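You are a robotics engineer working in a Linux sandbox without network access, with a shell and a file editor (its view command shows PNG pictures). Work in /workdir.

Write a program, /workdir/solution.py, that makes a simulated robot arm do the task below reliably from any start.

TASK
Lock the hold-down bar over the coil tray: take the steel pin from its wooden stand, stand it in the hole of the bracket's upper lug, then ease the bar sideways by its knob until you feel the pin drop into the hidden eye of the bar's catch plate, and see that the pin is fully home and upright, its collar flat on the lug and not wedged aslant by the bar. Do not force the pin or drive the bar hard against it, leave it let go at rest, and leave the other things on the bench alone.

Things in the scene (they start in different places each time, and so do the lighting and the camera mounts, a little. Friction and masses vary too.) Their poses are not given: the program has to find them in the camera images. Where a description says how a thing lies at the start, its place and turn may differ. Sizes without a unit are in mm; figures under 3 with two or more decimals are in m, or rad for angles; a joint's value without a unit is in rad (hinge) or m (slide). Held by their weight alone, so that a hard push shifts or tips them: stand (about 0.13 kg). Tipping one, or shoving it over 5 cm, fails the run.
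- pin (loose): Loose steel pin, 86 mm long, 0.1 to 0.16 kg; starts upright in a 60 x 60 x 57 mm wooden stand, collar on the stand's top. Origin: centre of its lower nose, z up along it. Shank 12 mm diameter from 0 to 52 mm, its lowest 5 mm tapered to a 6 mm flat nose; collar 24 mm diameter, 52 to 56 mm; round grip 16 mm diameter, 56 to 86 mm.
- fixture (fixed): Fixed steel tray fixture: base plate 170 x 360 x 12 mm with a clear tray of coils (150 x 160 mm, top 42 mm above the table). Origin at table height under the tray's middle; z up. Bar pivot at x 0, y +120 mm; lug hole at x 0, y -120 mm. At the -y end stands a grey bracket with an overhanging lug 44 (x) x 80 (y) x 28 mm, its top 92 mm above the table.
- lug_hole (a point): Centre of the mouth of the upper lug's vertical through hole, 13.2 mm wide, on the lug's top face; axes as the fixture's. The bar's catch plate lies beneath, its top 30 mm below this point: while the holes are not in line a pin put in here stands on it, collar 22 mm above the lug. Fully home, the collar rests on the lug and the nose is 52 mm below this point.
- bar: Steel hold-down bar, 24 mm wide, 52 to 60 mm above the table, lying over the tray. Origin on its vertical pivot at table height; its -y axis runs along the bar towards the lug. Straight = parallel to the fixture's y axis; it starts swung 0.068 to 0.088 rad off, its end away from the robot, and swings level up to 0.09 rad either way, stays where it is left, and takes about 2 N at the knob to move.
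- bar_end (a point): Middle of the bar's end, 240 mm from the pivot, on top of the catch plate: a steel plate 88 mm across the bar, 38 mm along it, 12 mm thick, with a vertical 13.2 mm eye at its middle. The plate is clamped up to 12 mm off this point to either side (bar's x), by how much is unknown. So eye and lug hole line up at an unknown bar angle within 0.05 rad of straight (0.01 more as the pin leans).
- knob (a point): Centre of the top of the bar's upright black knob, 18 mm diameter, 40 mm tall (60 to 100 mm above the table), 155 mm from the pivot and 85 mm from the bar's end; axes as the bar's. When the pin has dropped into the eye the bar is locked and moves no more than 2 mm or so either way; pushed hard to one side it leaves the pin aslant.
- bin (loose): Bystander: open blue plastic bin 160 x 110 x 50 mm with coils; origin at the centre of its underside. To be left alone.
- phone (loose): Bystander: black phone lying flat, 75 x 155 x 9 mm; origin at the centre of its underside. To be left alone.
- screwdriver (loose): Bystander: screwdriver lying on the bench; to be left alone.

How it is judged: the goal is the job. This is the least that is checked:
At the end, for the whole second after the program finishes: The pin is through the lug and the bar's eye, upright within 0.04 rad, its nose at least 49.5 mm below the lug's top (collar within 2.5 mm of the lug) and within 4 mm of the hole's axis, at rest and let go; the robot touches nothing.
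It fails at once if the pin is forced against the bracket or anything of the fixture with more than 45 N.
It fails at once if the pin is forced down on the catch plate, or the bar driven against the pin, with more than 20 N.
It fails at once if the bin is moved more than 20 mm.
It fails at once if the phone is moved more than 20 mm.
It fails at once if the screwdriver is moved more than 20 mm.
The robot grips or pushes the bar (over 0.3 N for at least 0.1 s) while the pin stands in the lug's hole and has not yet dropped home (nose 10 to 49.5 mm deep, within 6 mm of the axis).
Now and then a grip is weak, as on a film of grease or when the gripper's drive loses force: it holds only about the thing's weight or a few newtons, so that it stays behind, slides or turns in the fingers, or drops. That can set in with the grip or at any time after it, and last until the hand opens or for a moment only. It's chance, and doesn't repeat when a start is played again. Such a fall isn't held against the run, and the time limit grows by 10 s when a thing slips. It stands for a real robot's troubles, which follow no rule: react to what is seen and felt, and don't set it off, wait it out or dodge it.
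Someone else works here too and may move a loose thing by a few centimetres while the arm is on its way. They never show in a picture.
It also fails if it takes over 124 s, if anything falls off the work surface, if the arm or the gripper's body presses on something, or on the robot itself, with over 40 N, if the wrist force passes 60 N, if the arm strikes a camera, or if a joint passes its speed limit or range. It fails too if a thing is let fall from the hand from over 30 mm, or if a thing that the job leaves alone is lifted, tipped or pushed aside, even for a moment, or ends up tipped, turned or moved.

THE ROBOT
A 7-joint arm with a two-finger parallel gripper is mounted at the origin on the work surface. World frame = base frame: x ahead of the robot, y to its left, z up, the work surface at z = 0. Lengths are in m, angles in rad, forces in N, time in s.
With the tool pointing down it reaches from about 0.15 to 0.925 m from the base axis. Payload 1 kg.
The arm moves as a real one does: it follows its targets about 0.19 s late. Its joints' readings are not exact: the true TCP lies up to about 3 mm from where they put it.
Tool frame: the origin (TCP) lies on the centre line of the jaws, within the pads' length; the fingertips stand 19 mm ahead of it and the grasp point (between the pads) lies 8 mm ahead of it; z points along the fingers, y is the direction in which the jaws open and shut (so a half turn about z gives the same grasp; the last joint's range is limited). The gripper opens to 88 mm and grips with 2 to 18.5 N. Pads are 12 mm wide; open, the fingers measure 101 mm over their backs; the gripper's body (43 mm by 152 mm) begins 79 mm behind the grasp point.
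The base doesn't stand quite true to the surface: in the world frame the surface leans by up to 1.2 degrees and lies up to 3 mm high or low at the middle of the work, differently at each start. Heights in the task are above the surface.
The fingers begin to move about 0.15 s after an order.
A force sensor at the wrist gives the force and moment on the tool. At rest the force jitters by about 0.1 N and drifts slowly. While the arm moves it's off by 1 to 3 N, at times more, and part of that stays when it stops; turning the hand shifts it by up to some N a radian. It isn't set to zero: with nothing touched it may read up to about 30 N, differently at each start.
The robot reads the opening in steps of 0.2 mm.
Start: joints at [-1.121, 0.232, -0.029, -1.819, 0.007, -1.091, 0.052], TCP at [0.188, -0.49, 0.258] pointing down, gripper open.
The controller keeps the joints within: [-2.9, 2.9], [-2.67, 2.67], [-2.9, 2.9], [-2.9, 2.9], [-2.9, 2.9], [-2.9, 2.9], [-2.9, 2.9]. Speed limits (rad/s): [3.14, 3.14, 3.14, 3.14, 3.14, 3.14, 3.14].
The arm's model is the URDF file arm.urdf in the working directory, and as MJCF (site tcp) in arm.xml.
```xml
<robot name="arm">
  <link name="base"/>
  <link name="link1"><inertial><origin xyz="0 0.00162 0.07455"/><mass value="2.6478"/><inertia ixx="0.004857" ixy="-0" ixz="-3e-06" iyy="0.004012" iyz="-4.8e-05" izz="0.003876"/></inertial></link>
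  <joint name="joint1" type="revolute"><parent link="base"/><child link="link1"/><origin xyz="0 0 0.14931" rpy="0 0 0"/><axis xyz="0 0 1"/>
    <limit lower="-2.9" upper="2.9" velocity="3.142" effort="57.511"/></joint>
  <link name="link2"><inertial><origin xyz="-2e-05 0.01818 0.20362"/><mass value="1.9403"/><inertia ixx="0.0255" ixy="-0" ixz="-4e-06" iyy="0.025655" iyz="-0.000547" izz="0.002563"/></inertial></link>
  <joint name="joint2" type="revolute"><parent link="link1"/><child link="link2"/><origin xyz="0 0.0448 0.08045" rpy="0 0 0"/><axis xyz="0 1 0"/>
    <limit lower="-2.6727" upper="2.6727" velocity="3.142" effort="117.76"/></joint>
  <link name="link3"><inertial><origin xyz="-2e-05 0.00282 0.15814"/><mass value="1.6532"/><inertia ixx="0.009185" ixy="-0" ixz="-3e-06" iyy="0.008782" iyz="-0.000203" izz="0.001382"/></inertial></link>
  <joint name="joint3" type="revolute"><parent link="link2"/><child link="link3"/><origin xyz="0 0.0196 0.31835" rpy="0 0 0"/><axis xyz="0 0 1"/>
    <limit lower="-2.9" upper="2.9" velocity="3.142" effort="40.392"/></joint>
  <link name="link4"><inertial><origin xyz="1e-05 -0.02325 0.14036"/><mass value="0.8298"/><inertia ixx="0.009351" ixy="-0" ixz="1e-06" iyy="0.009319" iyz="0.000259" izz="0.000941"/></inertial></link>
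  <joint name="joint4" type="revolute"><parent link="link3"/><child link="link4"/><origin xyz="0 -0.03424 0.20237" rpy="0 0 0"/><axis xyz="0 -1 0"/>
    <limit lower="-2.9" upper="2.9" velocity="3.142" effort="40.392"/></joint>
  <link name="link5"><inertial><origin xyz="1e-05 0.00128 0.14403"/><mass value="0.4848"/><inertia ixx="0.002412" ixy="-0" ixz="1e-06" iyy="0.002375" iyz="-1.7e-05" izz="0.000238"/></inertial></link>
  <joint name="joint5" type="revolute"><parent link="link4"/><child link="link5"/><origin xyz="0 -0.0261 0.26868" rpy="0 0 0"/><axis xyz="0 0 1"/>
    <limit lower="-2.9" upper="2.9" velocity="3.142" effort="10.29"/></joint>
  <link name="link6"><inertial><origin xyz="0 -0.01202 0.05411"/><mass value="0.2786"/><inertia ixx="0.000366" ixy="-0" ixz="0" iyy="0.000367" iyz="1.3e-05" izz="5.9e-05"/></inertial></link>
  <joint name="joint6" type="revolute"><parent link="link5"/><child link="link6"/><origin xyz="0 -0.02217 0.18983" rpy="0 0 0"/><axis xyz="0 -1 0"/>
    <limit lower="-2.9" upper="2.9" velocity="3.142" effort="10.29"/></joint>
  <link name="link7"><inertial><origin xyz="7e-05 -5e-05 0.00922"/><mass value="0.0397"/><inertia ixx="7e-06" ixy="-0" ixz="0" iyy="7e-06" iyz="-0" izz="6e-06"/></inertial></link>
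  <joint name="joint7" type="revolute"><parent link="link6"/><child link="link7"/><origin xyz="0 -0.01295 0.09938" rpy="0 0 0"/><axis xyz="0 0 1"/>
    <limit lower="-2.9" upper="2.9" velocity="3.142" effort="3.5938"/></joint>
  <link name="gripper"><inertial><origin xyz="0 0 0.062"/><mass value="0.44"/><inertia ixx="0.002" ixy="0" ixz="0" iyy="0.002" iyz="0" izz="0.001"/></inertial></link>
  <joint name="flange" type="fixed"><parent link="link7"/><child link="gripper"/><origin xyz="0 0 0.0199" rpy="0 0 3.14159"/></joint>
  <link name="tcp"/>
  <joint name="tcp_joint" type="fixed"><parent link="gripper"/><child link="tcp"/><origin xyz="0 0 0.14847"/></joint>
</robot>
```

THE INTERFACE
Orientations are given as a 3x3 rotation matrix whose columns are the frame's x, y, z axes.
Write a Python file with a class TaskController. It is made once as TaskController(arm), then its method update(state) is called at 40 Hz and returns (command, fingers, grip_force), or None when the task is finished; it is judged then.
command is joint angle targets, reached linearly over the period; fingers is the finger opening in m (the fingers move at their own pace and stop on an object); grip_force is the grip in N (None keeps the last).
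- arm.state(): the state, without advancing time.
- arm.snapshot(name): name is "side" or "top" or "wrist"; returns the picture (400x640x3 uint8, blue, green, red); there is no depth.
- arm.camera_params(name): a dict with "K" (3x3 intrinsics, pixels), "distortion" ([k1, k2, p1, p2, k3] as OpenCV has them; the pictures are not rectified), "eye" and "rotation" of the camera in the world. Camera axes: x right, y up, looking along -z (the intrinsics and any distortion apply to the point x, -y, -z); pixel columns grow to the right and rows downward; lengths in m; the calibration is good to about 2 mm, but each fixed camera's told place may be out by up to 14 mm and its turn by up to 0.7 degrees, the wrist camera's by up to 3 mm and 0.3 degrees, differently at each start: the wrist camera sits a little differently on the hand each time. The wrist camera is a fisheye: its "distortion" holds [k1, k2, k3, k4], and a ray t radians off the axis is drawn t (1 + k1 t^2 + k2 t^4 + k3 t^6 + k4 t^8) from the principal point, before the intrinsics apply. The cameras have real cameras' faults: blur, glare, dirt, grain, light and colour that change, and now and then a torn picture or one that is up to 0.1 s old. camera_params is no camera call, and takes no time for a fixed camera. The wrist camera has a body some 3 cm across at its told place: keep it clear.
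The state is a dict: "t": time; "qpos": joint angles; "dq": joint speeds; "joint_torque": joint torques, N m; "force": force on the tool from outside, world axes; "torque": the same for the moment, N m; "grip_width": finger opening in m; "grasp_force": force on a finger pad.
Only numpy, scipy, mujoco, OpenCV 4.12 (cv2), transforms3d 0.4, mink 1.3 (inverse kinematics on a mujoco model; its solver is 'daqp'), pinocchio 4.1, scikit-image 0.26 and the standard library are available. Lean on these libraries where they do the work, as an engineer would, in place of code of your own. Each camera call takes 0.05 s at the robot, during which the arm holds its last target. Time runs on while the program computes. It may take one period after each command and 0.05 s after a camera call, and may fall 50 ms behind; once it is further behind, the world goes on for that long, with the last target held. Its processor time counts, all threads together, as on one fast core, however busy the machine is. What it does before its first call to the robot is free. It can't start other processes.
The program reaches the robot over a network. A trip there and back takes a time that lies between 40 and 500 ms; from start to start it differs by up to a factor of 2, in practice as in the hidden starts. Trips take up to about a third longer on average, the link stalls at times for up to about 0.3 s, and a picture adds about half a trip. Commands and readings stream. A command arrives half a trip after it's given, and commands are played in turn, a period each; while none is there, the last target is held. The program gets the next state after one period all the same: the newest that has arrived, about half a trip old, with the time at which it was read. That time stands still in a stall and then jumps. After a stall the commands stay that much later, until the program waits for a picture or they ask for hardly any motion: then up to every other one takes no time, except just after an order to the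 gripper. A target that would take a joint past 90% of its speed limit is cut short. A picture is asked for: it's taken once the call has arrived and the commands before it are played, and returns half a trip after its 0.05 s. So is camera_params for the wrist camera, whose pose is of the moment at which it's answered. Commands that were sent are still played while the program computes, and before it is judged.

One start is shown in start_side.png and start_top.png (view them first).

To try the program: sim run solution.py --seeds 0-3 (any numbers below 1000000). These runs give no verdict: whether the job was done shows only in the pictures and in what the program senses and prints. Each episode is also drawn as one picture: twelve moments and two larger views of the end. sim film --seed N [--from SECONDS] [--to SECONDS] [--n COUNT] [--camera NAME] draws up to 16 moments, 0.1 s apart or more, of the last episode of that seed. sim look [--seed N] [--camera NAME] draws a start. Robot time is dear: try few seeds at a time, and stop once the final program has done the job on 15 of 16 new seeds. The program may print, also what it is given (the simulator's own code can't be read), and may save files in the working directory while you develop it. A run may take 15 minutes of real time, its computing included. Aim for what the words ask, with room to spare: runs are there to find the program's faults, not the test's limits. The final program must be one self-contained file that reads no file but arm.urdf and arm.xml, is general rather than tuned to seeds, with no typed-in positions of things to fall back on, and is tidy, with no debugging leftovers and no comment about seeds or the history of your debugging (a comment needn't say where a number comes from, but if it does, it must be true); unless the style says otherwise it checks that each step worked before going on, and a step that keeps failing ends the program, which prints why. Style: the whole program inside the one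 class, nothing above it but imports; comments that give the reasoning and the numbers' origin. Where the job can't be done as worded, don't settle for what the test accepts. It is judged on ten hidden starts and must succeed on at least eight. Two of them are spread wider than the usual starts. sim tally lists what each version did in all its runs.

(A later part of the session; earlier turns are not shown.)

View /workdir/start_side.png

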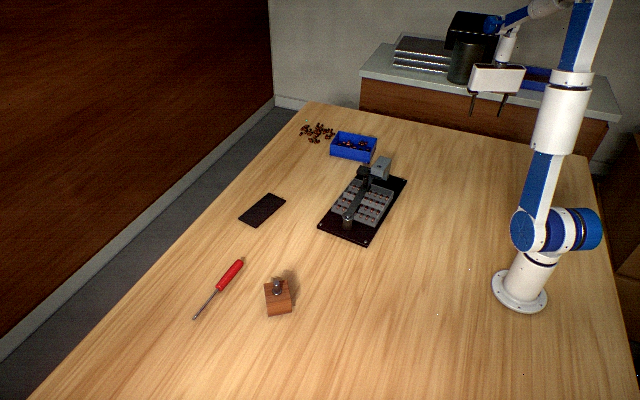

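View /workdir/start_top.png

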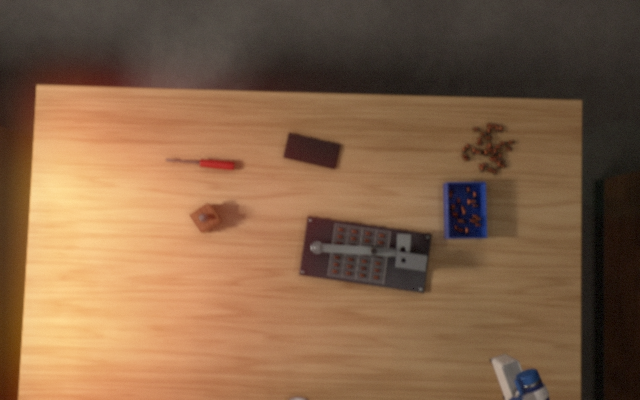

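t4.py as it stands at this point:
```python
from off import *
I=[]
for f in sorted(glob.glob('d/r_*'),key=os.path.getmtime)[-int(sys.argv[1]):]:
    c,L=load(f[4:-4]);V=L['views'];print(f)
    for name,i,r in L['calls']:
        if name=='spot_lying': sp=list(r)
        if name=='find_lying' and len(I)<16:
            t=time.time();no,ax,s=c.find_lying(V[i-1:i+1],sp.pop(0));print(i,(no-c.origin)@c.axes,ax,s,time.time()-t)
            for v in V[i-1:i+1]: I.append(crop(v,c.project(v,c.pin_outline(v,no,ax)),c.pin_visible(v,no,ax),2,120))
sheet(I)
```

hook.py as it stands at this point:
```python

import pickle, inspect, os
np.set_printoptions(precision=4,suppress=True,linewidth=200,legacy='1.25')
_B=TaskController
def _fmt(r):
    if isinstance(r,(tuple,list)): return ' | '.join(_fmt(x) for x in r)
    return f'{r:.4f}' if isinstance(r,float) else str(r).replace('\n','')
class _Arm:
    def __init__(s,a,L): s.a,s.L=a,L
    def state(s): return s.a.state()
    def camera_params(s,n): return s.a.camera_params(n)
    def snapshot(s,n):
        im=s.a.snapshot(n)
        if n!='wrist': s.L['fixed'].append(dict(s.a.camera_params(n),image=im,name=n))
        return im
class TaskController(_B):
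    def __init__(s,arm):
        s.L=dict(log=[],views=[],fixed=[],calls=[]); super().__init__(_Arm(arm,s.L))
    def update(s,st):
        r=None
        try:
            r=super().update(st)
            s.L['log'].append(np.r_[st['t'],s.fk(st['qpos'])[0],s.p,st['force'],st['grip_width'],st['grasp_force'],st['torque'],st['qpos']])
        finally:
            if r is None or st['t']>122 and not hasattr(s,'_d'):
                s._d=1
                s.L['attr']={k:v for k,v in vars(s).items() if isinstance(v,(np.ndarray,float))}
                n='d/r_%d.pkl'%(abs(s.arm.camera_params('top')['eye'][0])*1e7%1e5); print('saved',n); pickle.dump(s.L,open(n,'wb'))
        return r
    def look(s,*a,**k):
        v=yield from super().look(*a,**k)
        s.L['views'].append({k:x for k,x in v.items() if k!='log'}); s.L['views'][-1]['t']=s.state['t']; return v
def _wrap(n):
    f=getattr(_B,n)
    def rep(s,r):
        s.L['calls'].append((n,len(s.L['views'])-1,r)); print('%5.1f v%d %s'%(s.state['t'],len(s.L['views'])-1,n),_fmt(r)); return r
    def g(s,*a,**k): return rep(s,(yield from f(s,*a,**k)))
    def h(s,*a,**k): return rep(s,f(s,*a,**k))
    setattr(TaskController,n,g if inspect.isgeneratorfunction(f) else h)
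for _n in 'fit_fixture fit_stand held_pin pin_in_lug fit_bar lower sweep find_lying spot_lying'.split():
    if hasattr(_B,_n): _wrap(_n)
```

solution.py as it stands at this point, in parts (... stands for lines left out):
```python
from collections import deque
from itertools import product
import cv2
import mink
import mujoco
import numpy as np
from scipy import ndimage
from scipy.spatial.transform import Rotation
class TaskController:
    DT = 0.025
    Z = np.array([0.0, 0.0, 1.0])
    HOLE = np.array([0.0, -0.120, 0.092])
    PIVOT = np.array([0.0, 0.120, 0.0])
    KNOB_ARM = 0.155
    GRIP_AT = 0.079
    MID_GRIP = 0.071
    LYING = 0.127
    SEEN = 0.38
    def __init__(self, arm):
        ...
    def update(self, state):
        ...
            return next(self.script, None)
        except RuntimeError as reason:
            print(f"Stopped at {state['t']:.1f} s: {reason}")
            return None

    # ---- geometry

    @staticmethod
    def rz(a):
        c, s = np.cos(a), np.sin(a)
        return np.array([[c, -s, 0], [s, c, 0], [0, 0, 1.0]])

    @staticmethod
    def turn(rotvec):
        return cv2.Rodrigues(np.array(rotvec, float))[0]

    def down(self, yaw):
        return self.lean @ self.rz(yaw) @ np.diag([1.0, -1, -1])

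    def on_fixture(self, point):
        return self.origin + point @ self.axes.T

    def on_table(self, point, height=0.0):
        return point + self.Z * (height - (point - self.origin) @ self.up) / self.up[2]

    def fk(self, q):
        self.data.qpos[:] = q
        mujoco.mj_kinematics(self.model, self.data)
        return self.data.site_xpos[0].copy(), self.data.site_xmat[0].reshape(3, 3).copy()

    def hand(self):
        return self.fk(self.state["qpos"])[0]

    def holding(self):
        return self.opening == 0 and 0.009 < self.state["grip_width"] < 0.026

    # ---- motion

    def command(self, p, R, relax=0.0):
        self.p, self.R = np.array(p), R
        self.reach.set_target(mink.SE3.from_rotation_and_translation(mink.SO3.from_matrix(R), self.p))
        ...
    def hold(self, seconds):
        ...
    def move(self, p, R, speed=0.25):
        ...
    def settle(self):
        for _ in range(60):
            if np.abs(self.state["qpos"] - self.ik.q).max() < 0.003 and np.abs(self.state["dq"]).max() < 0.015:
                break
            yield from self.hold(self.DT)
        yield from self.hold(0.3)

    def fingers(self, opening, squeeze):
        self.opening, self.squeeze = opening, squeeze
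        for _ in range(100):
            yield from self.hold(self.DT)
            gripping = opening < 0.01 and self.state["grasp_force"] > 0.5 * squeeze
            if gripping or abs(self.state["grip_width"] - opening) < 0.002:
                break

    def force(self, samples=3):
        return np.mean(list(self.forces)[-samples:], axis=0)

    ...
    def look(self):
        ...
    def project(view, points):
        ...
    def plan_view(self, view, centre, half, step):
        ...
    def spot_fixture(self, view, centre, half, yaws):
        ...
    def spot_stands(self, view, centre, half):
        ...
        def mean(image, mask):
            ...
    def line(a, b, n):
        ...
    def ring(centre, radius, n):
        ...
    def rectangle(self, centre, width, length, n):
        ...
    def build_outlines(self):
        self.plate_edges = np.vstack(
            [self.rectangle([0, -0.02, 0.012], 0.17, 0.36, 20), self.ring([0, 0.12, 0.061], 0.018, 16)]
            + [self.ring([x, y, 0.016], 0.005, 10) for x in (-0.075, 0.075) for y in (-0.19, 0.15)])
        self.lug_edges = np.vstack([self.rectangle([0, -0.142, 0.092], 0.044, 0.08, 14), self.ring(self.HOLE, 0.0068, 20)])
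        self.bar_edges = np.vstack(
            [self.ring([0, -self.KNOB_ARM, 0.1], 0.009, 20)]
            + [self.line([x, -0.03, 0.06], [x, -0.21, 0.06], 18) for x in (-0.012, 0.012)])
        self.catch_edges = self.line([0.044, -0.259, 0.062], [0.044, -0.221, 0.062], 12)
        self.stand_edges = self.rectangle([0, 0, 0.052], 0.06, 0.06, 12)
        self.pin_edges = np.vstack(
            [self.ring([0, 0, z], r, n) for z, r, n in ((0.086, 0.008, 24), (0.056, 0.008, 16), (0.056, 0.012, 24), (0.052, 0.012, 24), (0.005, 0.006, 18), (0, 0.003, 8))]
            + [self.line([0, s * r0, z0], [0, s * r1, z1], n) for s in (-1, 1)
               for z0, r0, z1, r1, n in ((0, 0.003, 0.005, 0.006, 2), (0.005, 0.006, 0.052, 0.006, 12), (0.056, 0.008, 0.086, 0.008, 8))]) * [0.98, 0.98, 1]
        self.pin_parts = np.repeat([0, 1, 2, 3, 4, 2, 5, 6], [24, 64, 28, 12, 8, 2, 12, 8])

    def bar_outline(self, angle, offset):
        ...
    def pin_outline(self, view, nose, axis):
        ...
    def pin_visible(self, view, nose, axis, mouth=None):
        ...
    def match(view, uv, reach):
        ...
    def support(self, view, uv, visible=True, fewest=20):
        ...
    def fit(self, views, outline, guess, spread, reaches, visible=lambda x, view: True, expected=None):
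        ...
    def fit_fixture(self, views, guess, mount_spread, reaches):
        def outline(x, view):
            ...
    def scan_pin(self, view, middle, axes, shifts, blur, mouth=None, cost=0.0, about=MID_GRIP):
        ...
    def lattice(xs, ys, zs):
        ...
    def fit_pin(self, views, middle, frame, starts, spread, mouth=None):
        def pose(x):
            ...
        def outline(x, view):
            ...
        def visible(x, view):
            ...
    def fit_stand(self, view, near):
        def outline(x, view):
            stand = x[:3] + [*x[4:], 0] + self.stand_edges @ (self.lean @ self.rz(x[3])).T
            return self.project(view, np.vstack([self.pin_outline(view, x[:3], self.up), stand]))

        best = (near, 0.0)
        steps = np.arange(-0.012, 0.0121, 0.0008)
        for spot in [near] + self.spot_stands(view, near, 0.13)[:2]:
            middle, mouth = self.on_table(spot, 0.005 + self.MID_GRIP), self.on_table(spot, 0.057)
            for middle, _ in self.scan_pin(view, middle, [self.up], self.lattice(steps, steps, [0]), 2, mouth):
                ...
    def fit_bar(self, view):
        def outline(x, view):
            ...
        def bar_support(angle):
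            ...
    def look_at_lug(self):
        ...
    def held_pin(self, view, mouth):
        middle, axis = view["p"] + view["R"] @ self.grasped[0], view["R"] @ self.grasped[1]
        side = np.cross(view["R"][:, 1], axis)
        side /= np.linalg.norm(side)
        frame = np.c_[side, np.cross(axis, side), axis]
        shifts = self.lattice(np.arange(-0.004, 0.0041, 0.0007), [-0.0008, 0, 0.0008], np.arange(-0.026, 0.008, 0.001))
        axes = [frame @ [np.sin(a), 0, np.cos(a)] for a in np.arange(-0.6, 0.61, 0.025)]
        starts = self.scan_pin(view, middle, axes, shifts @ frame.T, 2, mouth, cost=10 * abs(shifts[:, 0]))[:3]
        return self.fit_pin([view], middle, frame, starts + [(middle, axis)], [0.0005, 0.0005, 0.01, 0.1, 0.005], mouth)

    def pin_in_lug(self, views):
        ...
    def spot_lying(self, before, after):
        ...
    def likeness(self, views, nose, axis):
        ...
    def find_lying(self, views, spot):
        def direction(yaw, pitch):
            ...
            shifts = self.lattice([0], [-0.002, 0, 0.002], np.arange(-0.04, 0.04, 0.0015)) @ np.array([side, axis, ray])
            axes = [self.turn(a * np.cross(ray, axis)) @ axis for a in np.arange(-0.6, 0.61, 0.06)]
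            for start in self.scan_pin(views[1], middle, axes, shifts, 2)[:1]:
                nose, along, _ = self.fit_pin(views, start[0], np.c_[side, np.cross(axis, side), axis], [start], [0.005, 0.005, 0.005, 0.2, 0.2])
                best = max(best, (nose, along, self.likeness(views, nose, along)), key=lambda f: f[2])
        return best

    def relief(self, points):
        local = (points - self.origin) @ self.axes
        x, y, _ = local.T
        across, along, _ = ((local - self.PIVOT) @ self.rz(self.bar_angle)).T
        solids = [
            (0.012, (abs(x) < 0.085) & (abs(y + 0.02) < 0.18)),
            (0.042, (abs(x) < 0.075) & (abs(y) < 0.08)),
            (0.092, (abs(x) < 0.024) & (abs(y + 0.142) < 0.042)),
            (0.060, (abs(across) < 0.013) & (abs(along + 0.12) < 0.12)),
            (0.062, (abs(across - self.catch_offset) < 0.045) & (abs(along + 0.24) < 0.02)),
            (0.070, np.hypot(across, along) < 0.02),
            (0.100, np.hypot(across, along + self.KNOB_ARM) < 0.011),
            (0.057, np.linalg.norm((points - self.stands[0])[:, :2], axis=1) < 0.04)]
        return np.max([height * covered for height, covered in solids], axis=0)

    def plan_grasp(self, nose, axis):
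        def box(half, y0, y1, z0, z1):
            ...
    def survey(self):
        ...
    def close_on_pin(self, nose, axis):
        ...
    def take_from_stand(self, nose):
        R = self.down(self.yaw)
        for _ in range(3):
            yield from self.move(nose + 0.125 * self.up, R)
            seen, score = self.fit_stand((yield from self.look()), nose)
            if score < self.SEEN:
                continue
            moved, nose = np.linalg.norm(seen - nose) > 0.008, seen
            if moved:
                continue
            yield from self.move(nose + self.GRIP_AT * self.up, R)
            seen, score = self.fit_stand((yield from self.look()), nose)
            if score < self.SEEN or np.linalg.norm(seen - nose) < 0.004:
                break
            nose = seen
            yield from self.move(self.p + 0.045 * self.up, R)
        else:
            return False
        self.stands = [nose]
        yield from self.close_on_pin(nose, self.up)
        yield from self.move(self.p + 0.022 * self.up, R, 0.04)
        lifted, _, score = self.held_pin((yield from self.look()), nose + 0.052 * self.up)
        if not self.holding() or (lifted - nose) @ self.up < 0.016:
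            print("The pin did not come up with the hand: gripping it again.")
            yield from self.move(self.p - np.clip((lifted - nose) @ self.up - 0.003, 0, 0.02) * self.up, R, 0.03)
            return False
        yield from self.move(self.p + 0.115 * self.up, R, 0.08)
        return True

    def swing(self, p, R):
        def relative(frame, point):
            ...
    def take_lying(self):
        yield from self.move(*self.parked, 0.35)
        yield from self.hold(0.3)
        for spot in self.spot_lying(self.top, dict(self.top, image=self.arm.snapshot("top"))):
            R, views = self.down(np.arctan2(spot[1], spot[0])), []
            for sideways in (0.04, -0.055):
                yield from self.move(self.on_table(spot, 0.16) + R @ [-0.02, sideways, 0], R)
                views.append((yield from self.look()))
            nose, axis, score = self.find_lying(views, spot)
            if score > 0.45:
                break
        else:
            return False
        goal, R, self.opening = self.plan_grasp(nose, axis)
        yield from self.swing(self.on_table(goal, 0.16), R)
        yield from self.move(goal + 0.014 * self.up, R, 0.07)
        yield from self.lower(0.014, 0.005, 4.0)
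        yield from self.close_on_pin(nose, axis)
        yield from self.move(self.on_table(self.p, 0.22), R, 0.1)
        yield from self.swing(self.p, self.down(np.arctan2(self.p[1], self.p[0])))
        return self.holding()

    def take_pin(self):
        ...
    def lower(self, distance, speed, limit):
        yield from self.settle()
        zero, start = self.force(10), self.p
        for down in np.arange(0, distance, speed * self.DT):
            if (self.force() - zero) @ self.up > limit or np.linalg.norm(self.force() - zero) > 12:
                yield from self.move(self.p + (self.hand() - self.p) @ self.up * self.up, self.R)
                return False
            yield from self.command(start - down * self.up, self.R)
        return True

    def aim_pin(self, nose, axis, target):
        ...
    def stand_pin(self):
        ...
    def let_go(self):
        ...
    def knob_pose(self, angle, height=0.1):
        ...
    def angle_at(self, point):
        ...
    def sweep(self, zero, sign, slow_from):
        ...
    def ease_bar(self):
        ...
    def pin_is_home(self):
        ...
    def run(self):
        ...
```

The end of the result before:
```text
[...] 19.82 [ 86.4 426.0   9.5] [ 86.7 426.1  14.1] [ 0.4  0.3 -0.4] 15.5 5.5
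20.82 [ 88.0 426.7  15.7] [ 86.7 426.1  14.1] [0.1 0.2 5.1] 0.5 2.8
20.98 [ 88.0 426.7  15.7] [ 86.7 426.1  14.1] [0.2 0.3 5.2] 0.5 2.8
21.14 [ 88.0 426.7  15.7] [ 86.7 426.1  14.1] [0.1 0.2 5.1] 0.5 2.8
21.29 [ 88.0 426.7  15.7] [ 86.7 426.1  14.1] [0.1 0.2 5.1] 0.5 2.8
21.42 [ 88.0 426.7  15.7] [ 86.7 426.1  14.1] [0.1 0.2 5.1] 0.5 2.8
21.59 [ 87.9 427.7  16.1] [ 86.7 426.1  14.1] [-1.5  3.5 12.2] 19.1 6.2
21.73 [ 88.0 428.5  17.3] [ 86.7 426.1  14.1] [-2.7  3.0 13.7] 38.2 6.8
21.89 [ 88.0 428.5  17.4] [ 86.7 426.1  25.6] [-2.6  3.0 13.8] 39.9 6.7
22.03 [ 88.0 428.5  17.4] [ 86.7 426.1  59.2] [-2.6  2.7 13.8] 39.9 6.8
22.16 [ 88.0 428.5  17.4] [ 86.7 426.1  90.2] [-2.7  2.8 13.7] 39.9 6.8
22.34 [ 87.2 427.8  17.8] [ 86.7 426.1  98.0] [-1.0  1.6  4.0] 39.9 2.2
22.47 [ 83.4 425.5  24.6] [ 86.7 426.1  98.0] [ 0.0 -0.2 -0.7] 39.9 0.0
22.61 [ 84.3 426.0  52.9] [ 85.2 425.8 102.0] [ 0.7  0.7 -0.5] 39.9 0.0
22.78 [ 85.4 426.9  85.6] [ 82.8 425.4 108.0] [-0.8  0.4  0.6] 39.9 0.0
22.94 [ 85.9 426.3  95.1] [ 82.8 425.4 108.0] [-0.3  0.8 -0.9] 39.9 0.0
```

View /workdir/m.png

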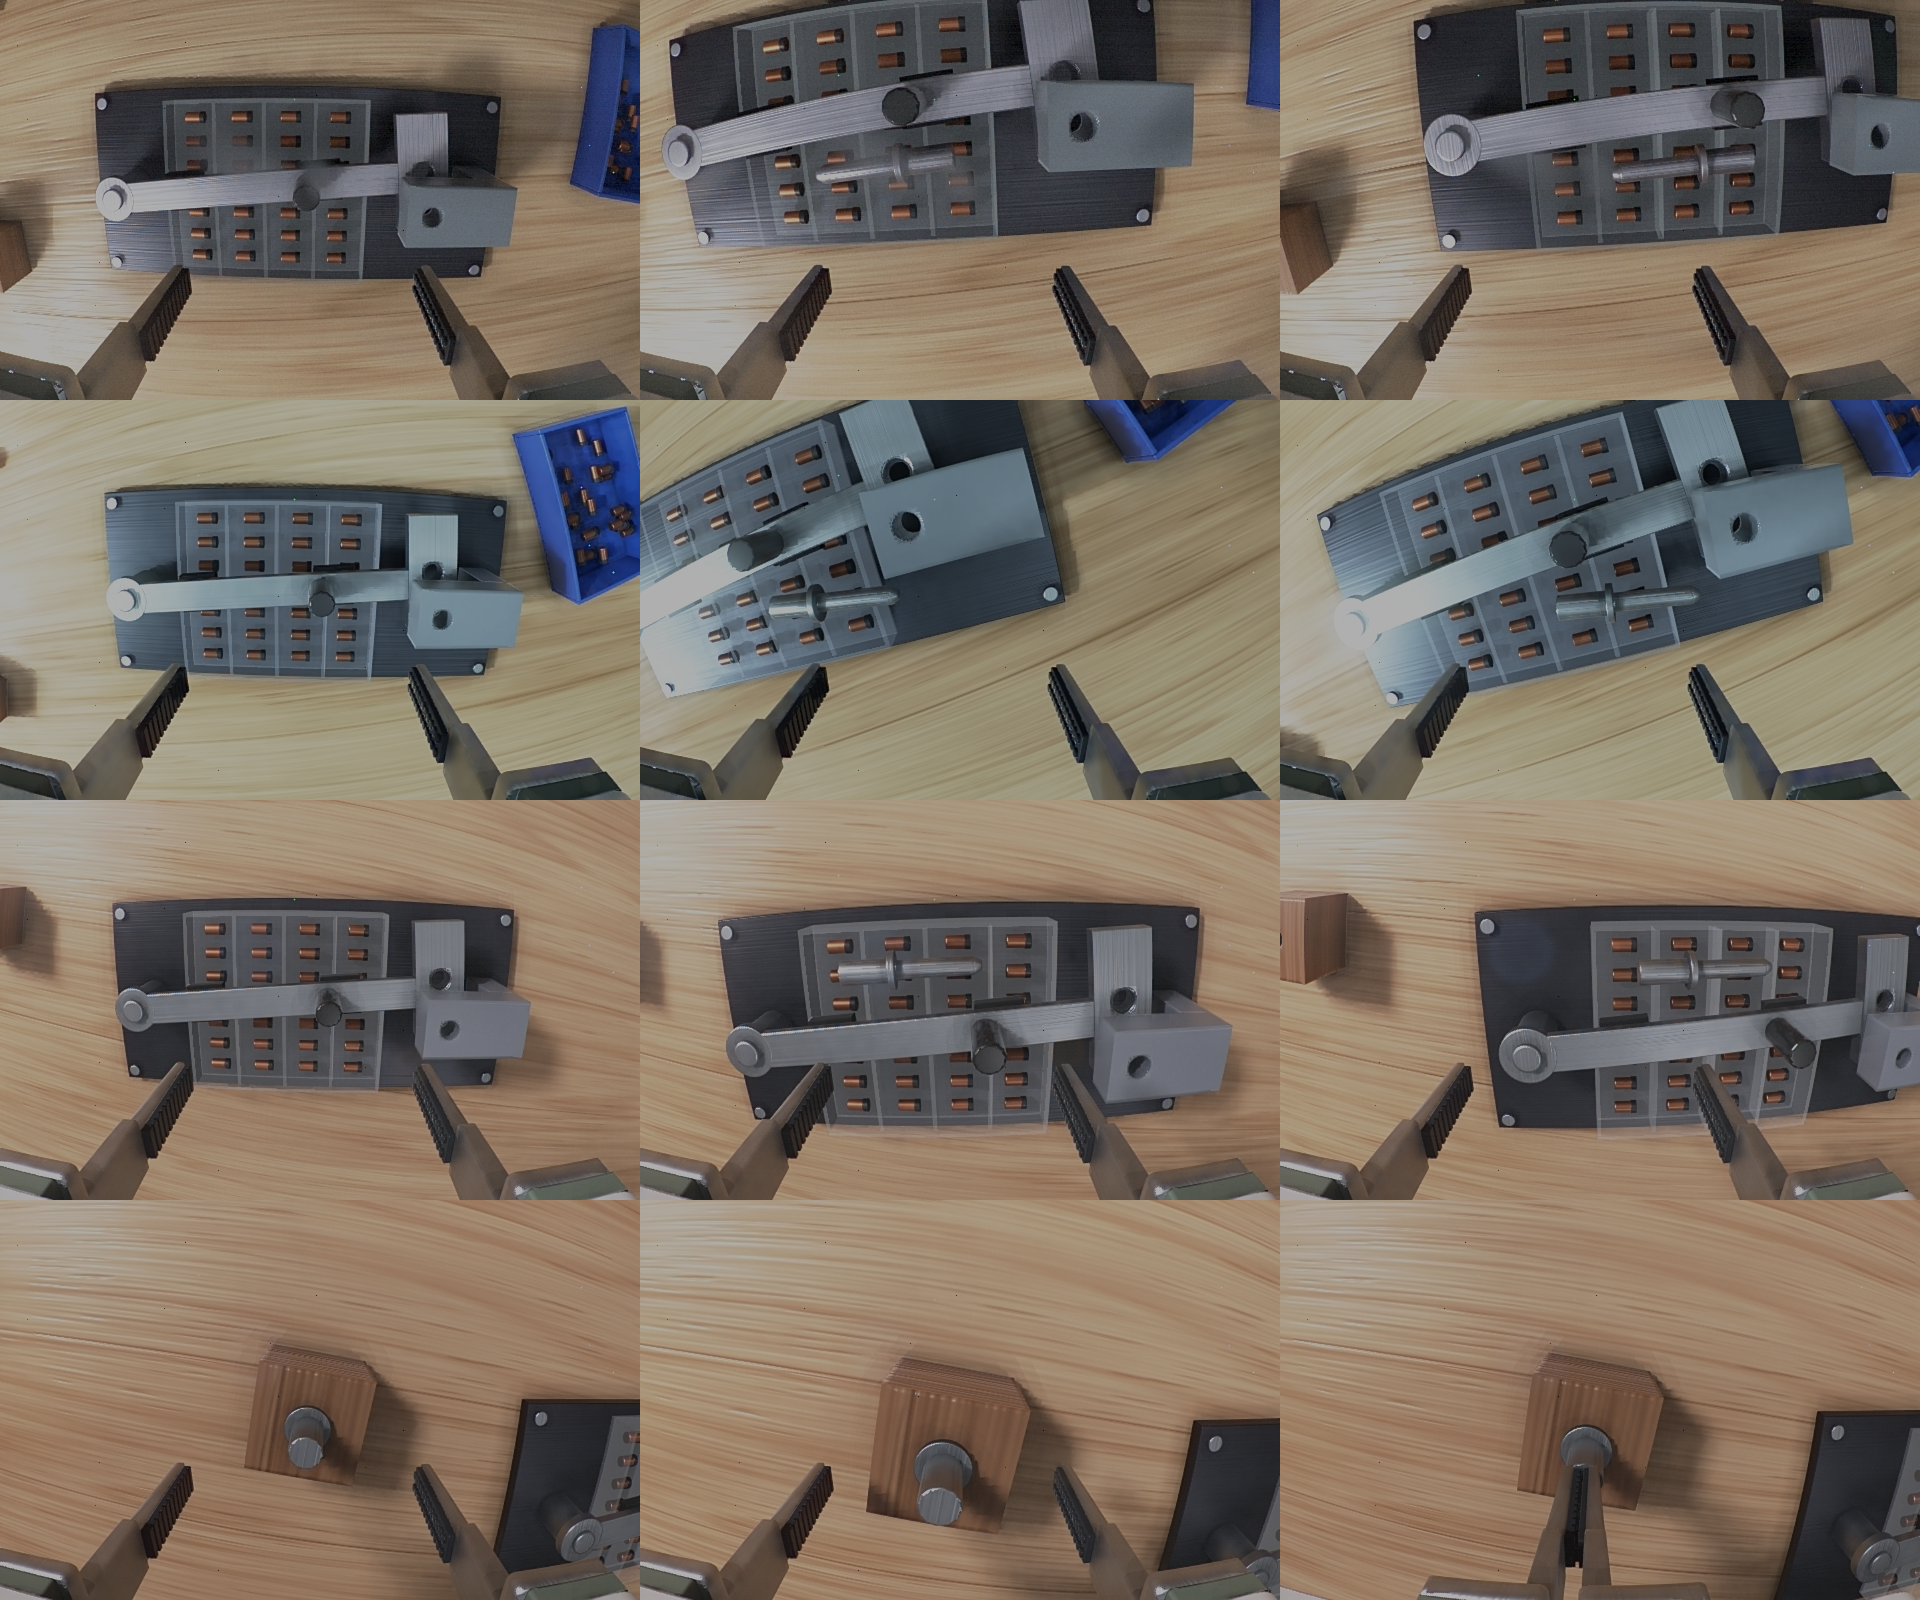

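```bash
cd /workdir; cat > ed.py <<'E'
s=open('solution.py').read()
def rep(a,b):
    global s
    assert s.count(a)==1,a
    s=s.replace(a,b)
def block(a,b,new):
    global s
    s=s[:s.index("    def "+a+"(")]+new+s[s.index(b):]
def save(): open('solution.py','w').write(s)
E
python - <<'E'
from ed import *
block('scan_pin','    @staticmethod\n    def lattice','''    @staticmethod
    def edge_field(view, blur):
        gx, gy = (cv2.Sobel(view["log"], -1, *order, scale=0.125) for order in ((1, 0), (0, 1)))
        field = np.dstack([(gx * gx - gy * gy).sum(2), 2 * (gx * gy).sum(2)])
        return cv2.GaussianBlur(field / ((gx * gx + gy * gy).sum(2)[..., None] + 0.05 ** 2), (0, 0), blur)

    def agreement(self, view, field, edges, shifts):
        t = np.diff(self.project(view, edges + shifts.mean(0)), axis=1)[:, 0]
        twice = 2 * np.arctan2(t[:, 0], -t[:, 1])
        uv = self.project(view, edges[:, 0] + shifts[:, None]).astype(np.float32)
        sampled = cv2.remap(field, uv, None, cv2.INTER_LINEAR)
        return sampled[..., 0] * np.cos(twice) + sampled[..., 1] * np.sin(twice)

    def scan_pin(self, view, middle, axes, shifts, mouth, cost=0.0):
        field, found = self.edge_field(view, 1.3), []
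        for axis in axes:
            nose = middle - self.MID_GRIP * axis
            edges = self.pin_outline(view, nose, axis)[self.pin_visible(view, nose, axis, mouth)]
            if len(edges) >= 20:
                score = self.agreement(view, field, edges, shifts).mean(1) - cost
                found.append((score.max(), middle + shifts[score.argmax()], axis))
        return [f[1:] for f in sorted(found, key=lambda f: -f[0])]

''')
rep("[0]), 2, mouth)","[0]), mouth)");rep("frame.T, 2, mouth","frame.T, mouth")
block('likeness','    def relief','''    def likeness(self, views, fields, nose, axis, shifts):
        parts = 0
        for view, field in zip(views, fields):
            edges = self.pin_outline(view, nose, axis)[self.side_on]
            parts += np.add.reduceat(self.agreement(view, field, edges, shifts), np.arange(0, len(edges), 4), axis=1) / (4 * len(views))
        return np.exp(np.log(np.maximum(parts + 0.15, 0.03)).mean(1)) - 0.15

    def find_lying(self, views, spot):
        def best_of(fields, collar, yaw, pitch, shifts):
            axis = self.lean @ self.rz(yaw) @ [np.cos(pitch), 0, np.sin(pitch)]
            score = self.likeness(views, fields, collar - 0.054 * axis, axis, shifts)
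            return score.max(), collar + shifts[score.argmax()], yaw, axis

        def ranked(poses):
            return sorted(poses, key=lambda pose: -pose[0])

        soft, sharp = ([self.edge_field(view, blur) for view in views] for blur in (2.0, 0.8))
        steps, fine = np.arange(-0.03, 0.031, 0.0025), np.arange(-0.003, 0.0031, 0.001)
        under = self.relief(spot + self.lattice(steps, steps, [0]))
        coarse = ranked(best_of(soft, self.on_table(spot, floor + 0.012), yaw, self.LYING, self.lattice(steps, steps, [0]))
                        for floor in (0.0, 0.012, 0.042) if floor in under for yaw in np.arange(60) * np.pi / 30)
        _, collar, _, axis = ranked(best_of(sharp, collar, yaw + a, self.LYING + b, self.lattice(fine, fine, 4 * fine[1:-1]))
                                    for _, collar, yaw, _ in coarse[:6] for a in (-0.04, 0, 0.04) for b in (-0.4, -0.2, 0, 0.2, 0.4))[0]
        side = np.cross(self.up, axis) / np.linalg.norm(np.cross(self.up, axis))
        middle = collar + (self.MID_GRIP - 0.054) * axis
        nose, axis, _ = self.fit_pin(views, middle, np.c_[side, np.cross(axis, side), axis], [(middle, axis)], [0.003, 0.003, 0.003, 0.1, 0.05])
        return nose, axis, self.likeness(views, sharp, nose, axis, np.zeros((1, 3)))[0]

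''')
rep("        self.pin_parts = np.repeat([0, 1, 2, 3, 4, 2, 5, 6], [24, 64, 28, 12, 8, 2, 12, 8])\n",
"""        self.side_on = np.r_[1, 3, 21, 23, 41, 44, 60, 63, 65, 68, 84, 87, 106, 114, 136, 137,
                             116:128:3, 128:136:2, 138:150:3, 150:158:2]
""")
rep("""self.p + 0.022 * self.up, R, 0.04)""","self.p + 0.033 * self.up, R, 0.05)")
rep("""        if not self.holding() or (lifted - nose) @ self.up < 0.016:
            print("The pin did not come up with the hand: gripping it again.")
            yield from self.move(self.p - np.clip((lifted - nose) @ self.up - 0.003, 0, 0.02) * self.up, R, 0.03)
            return False
        yield from self.move(self.p + 0.115 * self.up, R, 0.08)
""","""        yield from self.hold(self.DT)
        risen = (lifted - nose) @ self.up
        if not self.holding() or self.state["grasp_force"] < 0.6 * self.squeeze or (score > self.SEEN and risen < 0.024):
            print("The grip on the pin is weak: gripping it again.")
            if self.holding():
                yield from self.move(self.p - np.clip(risen - 0.005, 0, 0.028) * self.up, R, 0.03)
            return False
        yield from self.move(self.p + 0.1 * self.up, R, 0.1)
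""")
rep("zero, start = self.force(10), self.p","zero, start, loaded = self.force(10), self.p, self.opening == 0")
rep("if (self.force() - zero) @ self.up > limit or np.linalg.norm(self.force() - zero) > 12:","force = self.force() - zero\n            if force @ self.up > limit or np.linalg.norm(force) > 12 or (loaded and not self.holding()):")
save()
E
sed -i 's/if name==.find_lying. and len(I)<16:/if name=="find_lying" and i<(18 if "86061" in f else 14):/; s/^            for v in V\[i-1:i+1\]: I/            for v in V[i-1:i+1]*(len(sp)==2): I/' t4.py; python t4.py 4
```

View /workdir/m.png

```text
d/r_9101.pkl
9 [-0.185   0.3641  0.0072] [0.2293 0.9677 0.1048] 0.4519619770840462 0.6176450252532959
d/r_86061.pkl
13 [ 0.0119 -0.0514  0.008 ] [-0.1374  0.9867  0.0871] 0.30476656159499826 0.8532493114471436
15 [-0.0284 -0.1155  0.0348] [ 0.1222 -0.9472 -0.2963] 0.2256592679152217 0.6045069694519043
17 [-0.0009 -0.1943  0.009 ] [ 0.9793  0.202  -0.0122] 0.21112403570617924 0.5973882675170898
d/r_80649.pkl
9 [-0.0258  0.0301  0.0432] [ 0.019  -0.9982  0.0566] 0.4676705331261267 0.6019513607025146
11 [ 0.0107 -0.2399  0.0215] [0.162  0.982  0.0971] 0.1936065850059274 0.5942504405975342
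13 [ 0.0923 -0.3511  0.012 ] [-0.9974 -0.0259 -0.0675] 0.22178637205979537 0.5919513702392578
d/r_32551.pkl
9 [ 0.0021 -0.0734 -0.0012] [-0.9121  0.1368  0.3865] 0.24988138710225696 0.9143083095550537
11 [-0.1037  0.3794  0.0266] [-0.4973 -0.86   -0.114 ] 0.15703760093527955 0.604022741317749
13 [-0.3716 -0.5084  0.0271] [-0.4418  0.8619 -0.2488] 0.055218314226744725 0.5785109996795654
```

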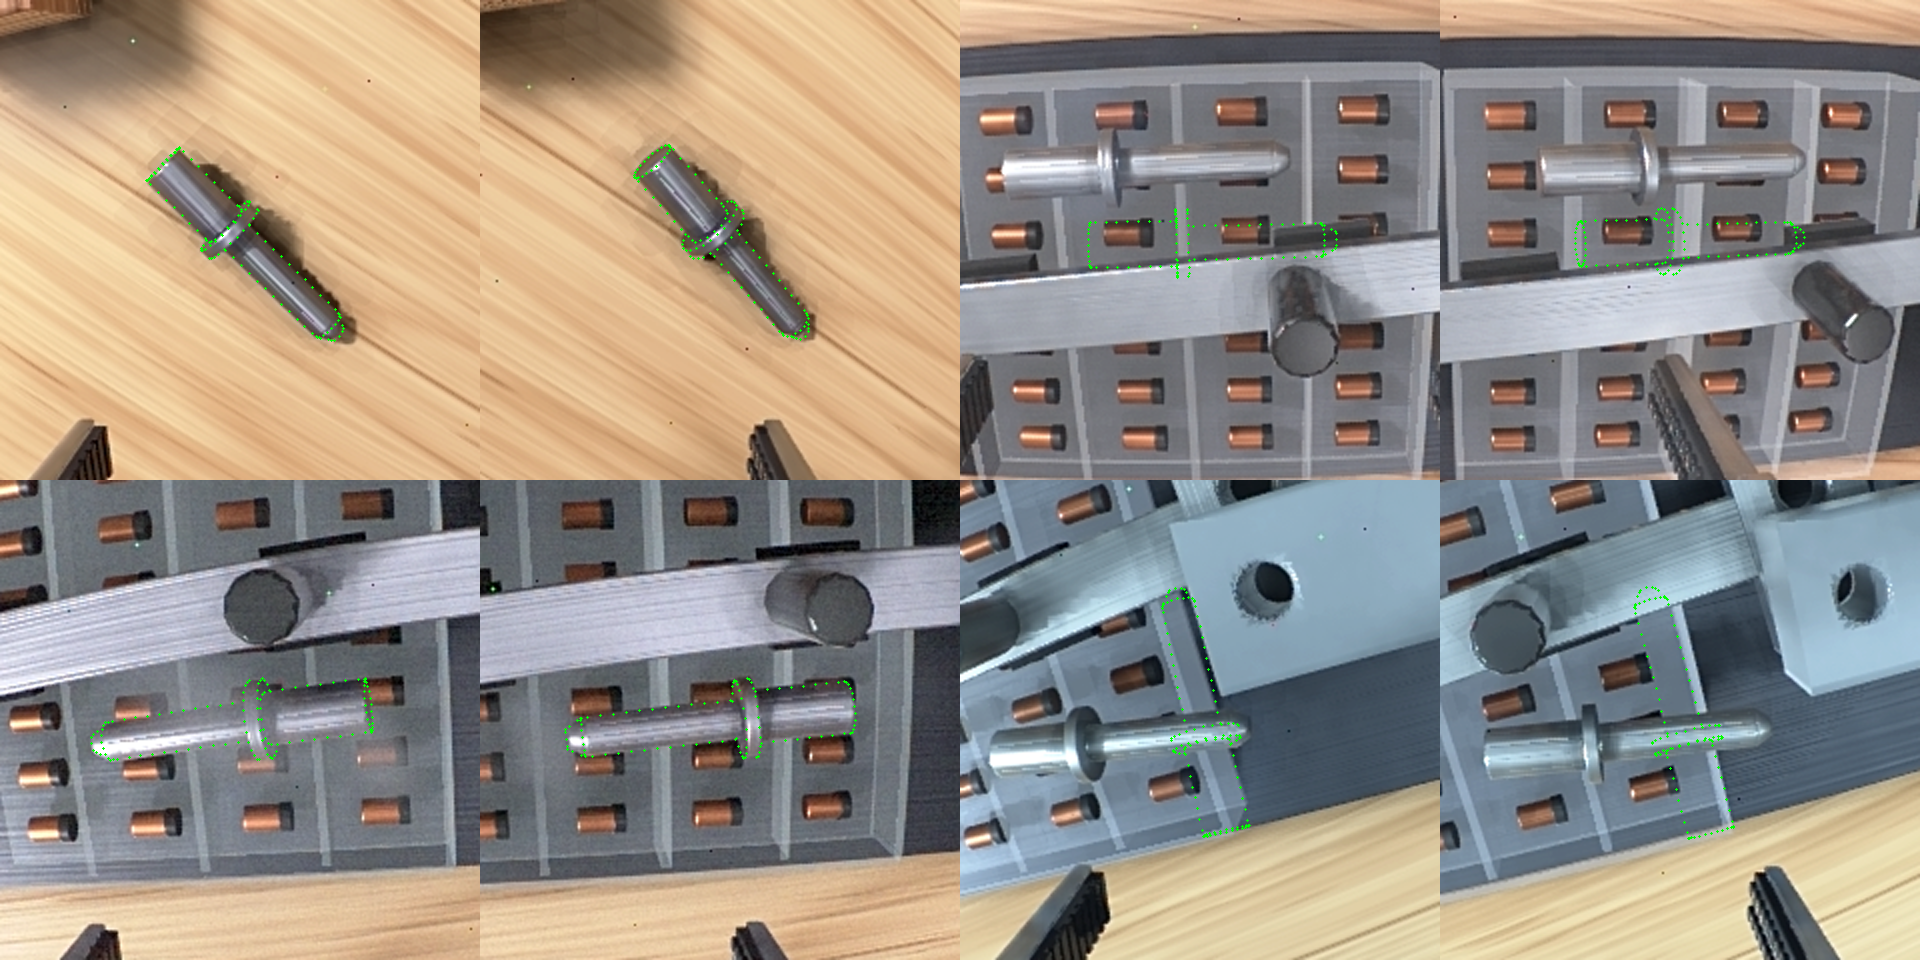

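```bash
cd /workdir; python - <<'E'
from ed import *
rep("np.arange(-0.03, 0.031, 0.0025)","np.arange(-0.054, 0.055, 0.003)")
rep("for floor in (0.0, 0.012, 0.042) if floor in under for","for floor in (0.0, 0.012, 0.034, 0.042) if abs(under - floor).min() < 0.01 for")
rep("coarse[:6]","coarse[:10]")
save()
E
python t4.py 4
```

View /workdir/m.png

```text
d/r_9101.pkl
9 [-0.1847  0.3639  0.0086] [0.2255 0.9704 0.0868] 0.437666725013789 1.1715855598449707
d/r_86061.pkl
13 [0.0008 0.0933 0.0099] [ 0.3474 -0.9316  0.107 ] 0.2870242929798026 3.7194416522979736
15 [-0.1031 -0.1419 -0.0036] [ 0.6556 -0.6977  0.2888] 0.18789843697143824 1.6932802200317383
17 [ 0.0163 -0.1824  0.0159] [-0.0615  0.9528  0.2972] 0.24802185619889658 2.026528835296631
d/r_80649.pkl
9 [-0.0258  0.0301  0.0433] [ 0.0186 -0.9983  0.0555] 0.46871702601805243 2.9250402450561523
11 [-0.0017 -0.1964  0.0051] [ 0.9996 -0.0115  0.0245] 0.1538995366297293 2.04282283782959
13 [ 0.0921 -0.3511  0.0114] [-0.9978 -0.022  -0.0627] 0.23608404395258079 1.2653357982635498
d/r_32551.pkl
9 [-0.0397 -0.097   0.0519] [ 0.2862  0.9572 -0.0433] 0.44645916810471287 2.729642391204834
11 [-0.1746  0.4149  0.0108] [ 0.5134 -0.8532  0.0918] 0.17839756524732384 1.0872471332550049
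13 [-0.3731 -0.4813  0.0065] [-0.4006  0.9162 -0.0067] 0.08961238106384692 1.3139667510986328
```

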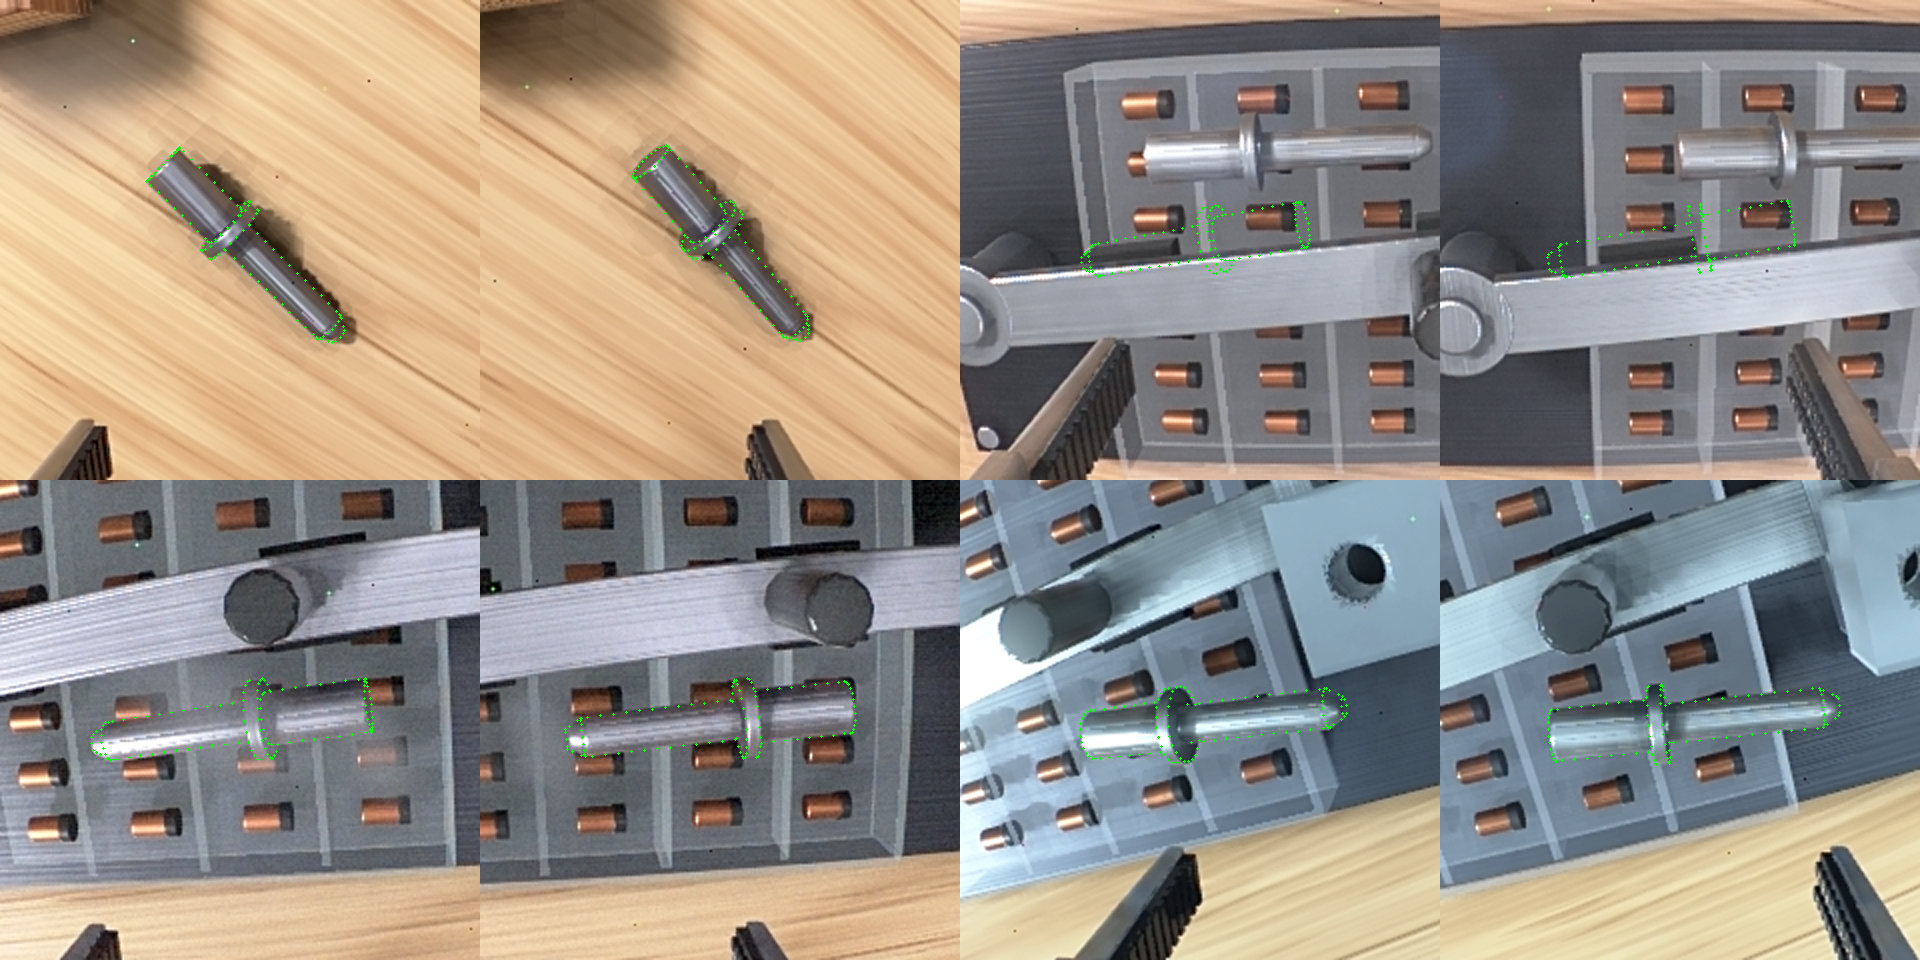

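```bash
cd /workdir; python - <<'E'
from ed import *
import ed
a=ed.s.index("        under = self.relief(spot");b=ed.s.index("        _, collar, _, axis = ranked")
ed.s=ed.s[:a]+'''        grid = self.lattice(steps, steps, [0])
        under = self.relief(spot + grid)
        rests = [grid[under == floor] + height * self.Z for floor, height in ((0.0, 0.012), (0.012, 0.024), (0.042, 0.049), (0.060, 0.064))]
        coarse = ranked(best_of(soft, self.on_table(spot), yaw, self.LYING / 2, shifts)
                        for shifts in rests if len(shifts) for yaw in np.arange(60) * np.pi / 30)
'''+ed.s[b:]
rep("self.LYING + b,","self.LYING / 2 + b,")
rep("if score > 0.45:","if score > 0.31:")
rep("""for sideways in (0.04, -0.055):
                yield from self.move(self.on_table(spot, 0.16) + R @ [-0.02, sideways, 0], R)""","""for offset in ([-0.03, 0.035, 0], [0.0, -0.05, 0]):
                yield from self.move(self.on_table(spot, 0.16) + R @ offset, R)""")
save()
E
python t4.py 4
python - <<'E'
s=open('hook.py').read()
s=s.replace("if r is None or st['t']>122 and not hasattr(s,'_d'):\n                s._d=1","if r is None or (st['t']>122 or np.linalg.norm(st['force']-s.L['log'][0][7:10])>25) and not hasattr(s,'_d'):\n                s._d=1").replace("spot_lying'","spot_lying plan_grasp'")
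open('hook.py','w').write(s)
E
cat > stop.py <<'E'
    def take_lying(s):
        s._n=getattr(s,'_n',0)+1
        if s._n>1: raise RuntimeError('test ends')
        return (yield from super().take_lying())
E
cat solution.py hook.py inj.py stop.py > devi.py; sim run devi.py --seeds 6,7,9,10 | grep -v -E "fit_fix|fit_stand|fit_bar"
```

```text
d/r_9101.pkl
9 [-0.1838  0.3639  0.0108] [0.2134 0.9745 0.0688] 0.4485019706303236 1.2759642601013184
d/r_86061.pkl
13 [0.0169 0.0895 0.0502] [ 0.3068 -0.9484  0.0797] 0.2510052026876842 1.4010496139526367
15 [-0.0285 -0.1157  0.035 ] [ 0.1194 -0.9408 -0.3172] 0.23238969348550356 0.9688882827758789
17 [-0.0009 -0.1941  0.0107] [ 0.9794  0.1986 -0.0367] 0.20450071247213417 1.021674633026123
d/r_80649.pkl
9 [-0.0258  0.0302  0.0433] [ 0.0182 -0.9984  0.0536] 0.4699871843819958 1.2031128406524658
11 [ 0.012  -0.2404  0.024 ] [0.1481 0.9857 0.081 ] 0.20098593860870176 0.9845077991485596
13 [ 0.0892 -0.4003  0.0076] [0.1489 0.9868 0.0632] 0.1971728530807135 1.283930778503418
d/r_32551.pkl
9 [-0.0408 -0.0965  0.0483] [ 0.3006  0.9537 -0.0028] 0.45379826900207043 1.2196133136749268
11 [-0.1019  0.3834  0.0259] [-0.5052 -0.8584 -0.0886] 0.16993013313263403 1.0976557731628418
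13 [-0.3722 -0.4823  0.0022] [-0.3907  0.9161  0.0898] 0.09701541482851297 1.3096063137054443
seed 6: ran (37.66 s, 1.81 s of it while the program computed)
  peaks (forces smoothed over 0.04 s; joint_speed as a share of its limit): {'wrist_N': 1.42, 'joint_speed': 0.69}
  printed:
     22.1 v6 held_pin [0.4755 0.2563 0.0413] | [ 0.0011 -0.0017  1.    ] | 0.5223
    INJECT 24.15 0.48948273129135983
    The pin has fallen: looking for it on the bench.
     29.4 v7 spot_lying [ 0.5044 -0.084   0.035 ] | [ 0.5614 -0.213   0.035 ] | [ 0.5764 -0.381   0.035 ]
     35.5 v9 find_lying [ 0.5213 -0.0324  0.0474] | [-0.2224 -0.9736  0.0521] | 0.4514
    Stopped at 34.6 s: the fallen pin lies where the fingers cannot get at it
    saved d/r_80649.pkl
seed 7: ran (52.06 s, 3.11 s of it while the program computed)
  peaks (forces smoothed over 0.04 s; joint_speed as a share of its limit): {'wrist_N': 1.63, 'joint_speed': 0.65}
  printed:
     22.2 v6 held_pin [0.4371 0.2614 0.0403] | [-0.0282 -0.0122  0.9995] | 0.6745
    INJECT 24.5 0.5175263072952394
    The pin has fallen: looking for it on the bench.
     29.8 v7 spot_lying [ 0.5016 -0.095   0.035 ] | [0.4146 0.211  0.035 ] | [ 0.0666 -0.542   0.035 ]
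     35.8 v9 find_lying [ 0.5095 -0.0426  0.0486] | [-0.224  -0.9742  0.0278] | 0.2590
     40.8 v11 find_lying [0.4661 0.2629 0.0261] | [-0.4885 -0.8579 -0.1593] | 0.1830
     47.9 v13 find_lying [ 0.0654 -0.5623  0.0187] | [-0.4399  0.8458 -0.3018] | 0.1026
    The pin has fallen: looking for it on the bench.
    Stopped at 50.2 s: test ends
    saved d/r_32551.pkl
seed 9: ran (35.55 s, 1.86 s of it while the program computed)
  peaks (forces smoothed over 0.04 s; joint_speed as a share of its limit): {'wrist_N': 1.75, 'joint_speed': 0.67}
  printed:
     20.5 v6 held_pin [0.5095 0.3576 0.0362] | [0.0129 0.0077 0.9999] | 0.6516
    INJECT 22.7833 0.670098765799783
    The pin has fallen: looking for it on the bench.
     27.6 v7 spot_lying [0.5317 0.0134 0.035 ] | [ 0.4657 -0.1306  0.035 ] | [ 0.5527 -0.1036  0.035 ]
     33.3 v9 find_lying [ 0.5059 -0.0082  0.0439] | [-0.1101  0.9878  0.1104] | 0.3248
    Stopped at 32.7 s: the fallen pin lies where the fingers cannot get at it
    saved d/r_86061.pkl
seed 10: ran (88.05 s, 3.29 s of it while the program computed)
  peaks (forces smoothed over 0.04 s; joint_speed as a share of its limit): {'wrist_N': 10.95, 'joint_speed': 0.73}
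  printed:
     21.8 v6 held_pin [0.4598 0.4129 0.0423] | [ 0.0118 -0.0048  0.9999] | 0.6155
    INJECT 23.25 0.011522571494958975
    The pin has fallen: looking for it on the bench.
     29.9 v7 spot_lying [0.485  0.2679 0.035 ] | [0.215  0.8649 0.035 ] | [0.485  0.8649 0.035 ]
     36.8 v9 find_lying [0.4939 0.2197 0.0117] | [-0.211   0.9723  0.1002] | 0.5583
     36.8 v9 plan_grasp [0.4775 0.296  0.0275] | [[ 0.187  -0.9771  0.1015] [-0.8207 -0.2122 -0.5305] [ 0.5399  0.0159 -0.8416]] | 0.0320
     44.8 v9 lower True
     53.6 v10 held_pin [ 0.4924 -0.2764  0.1228] | [ 0.0412 -0.0418  0.9983] | 0.8024
     59.5 v10 lower True
     60.7 v11 held_pin [ 0.4905 -0.2787  0.0789] | [ 0.0233 -0.0315  0.9992] | 0.7617
     64.0 v11 lower True
     67.7 v12 pin_in_lug 0.0335 | [-0.0091  0.0284] | 0.7057
     74.9 v12 sweep 0.0250
     78.8 v12 sweep 0.0639
     86.4 v14 pin_in_lug 0.0519 | [-0.0118 -0.0139] | 0.6555
    Pin 51.9 mm deep, leaning 0.018 rad; eye 0.1 mm off the hole.
    The bar is locked.
    saved d/r_9101.pkl
seed 6 drawn, picture: /workdir/pics/film_29_6.png
seed 7 drawn, picture: /workdir/pics/film_29_7.png
seed 9 drawn, picture: /workdir/pics/film_29_9.png
seed 10 drawn, picture: /workdir/pics/film_29_10.png
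4 run
```

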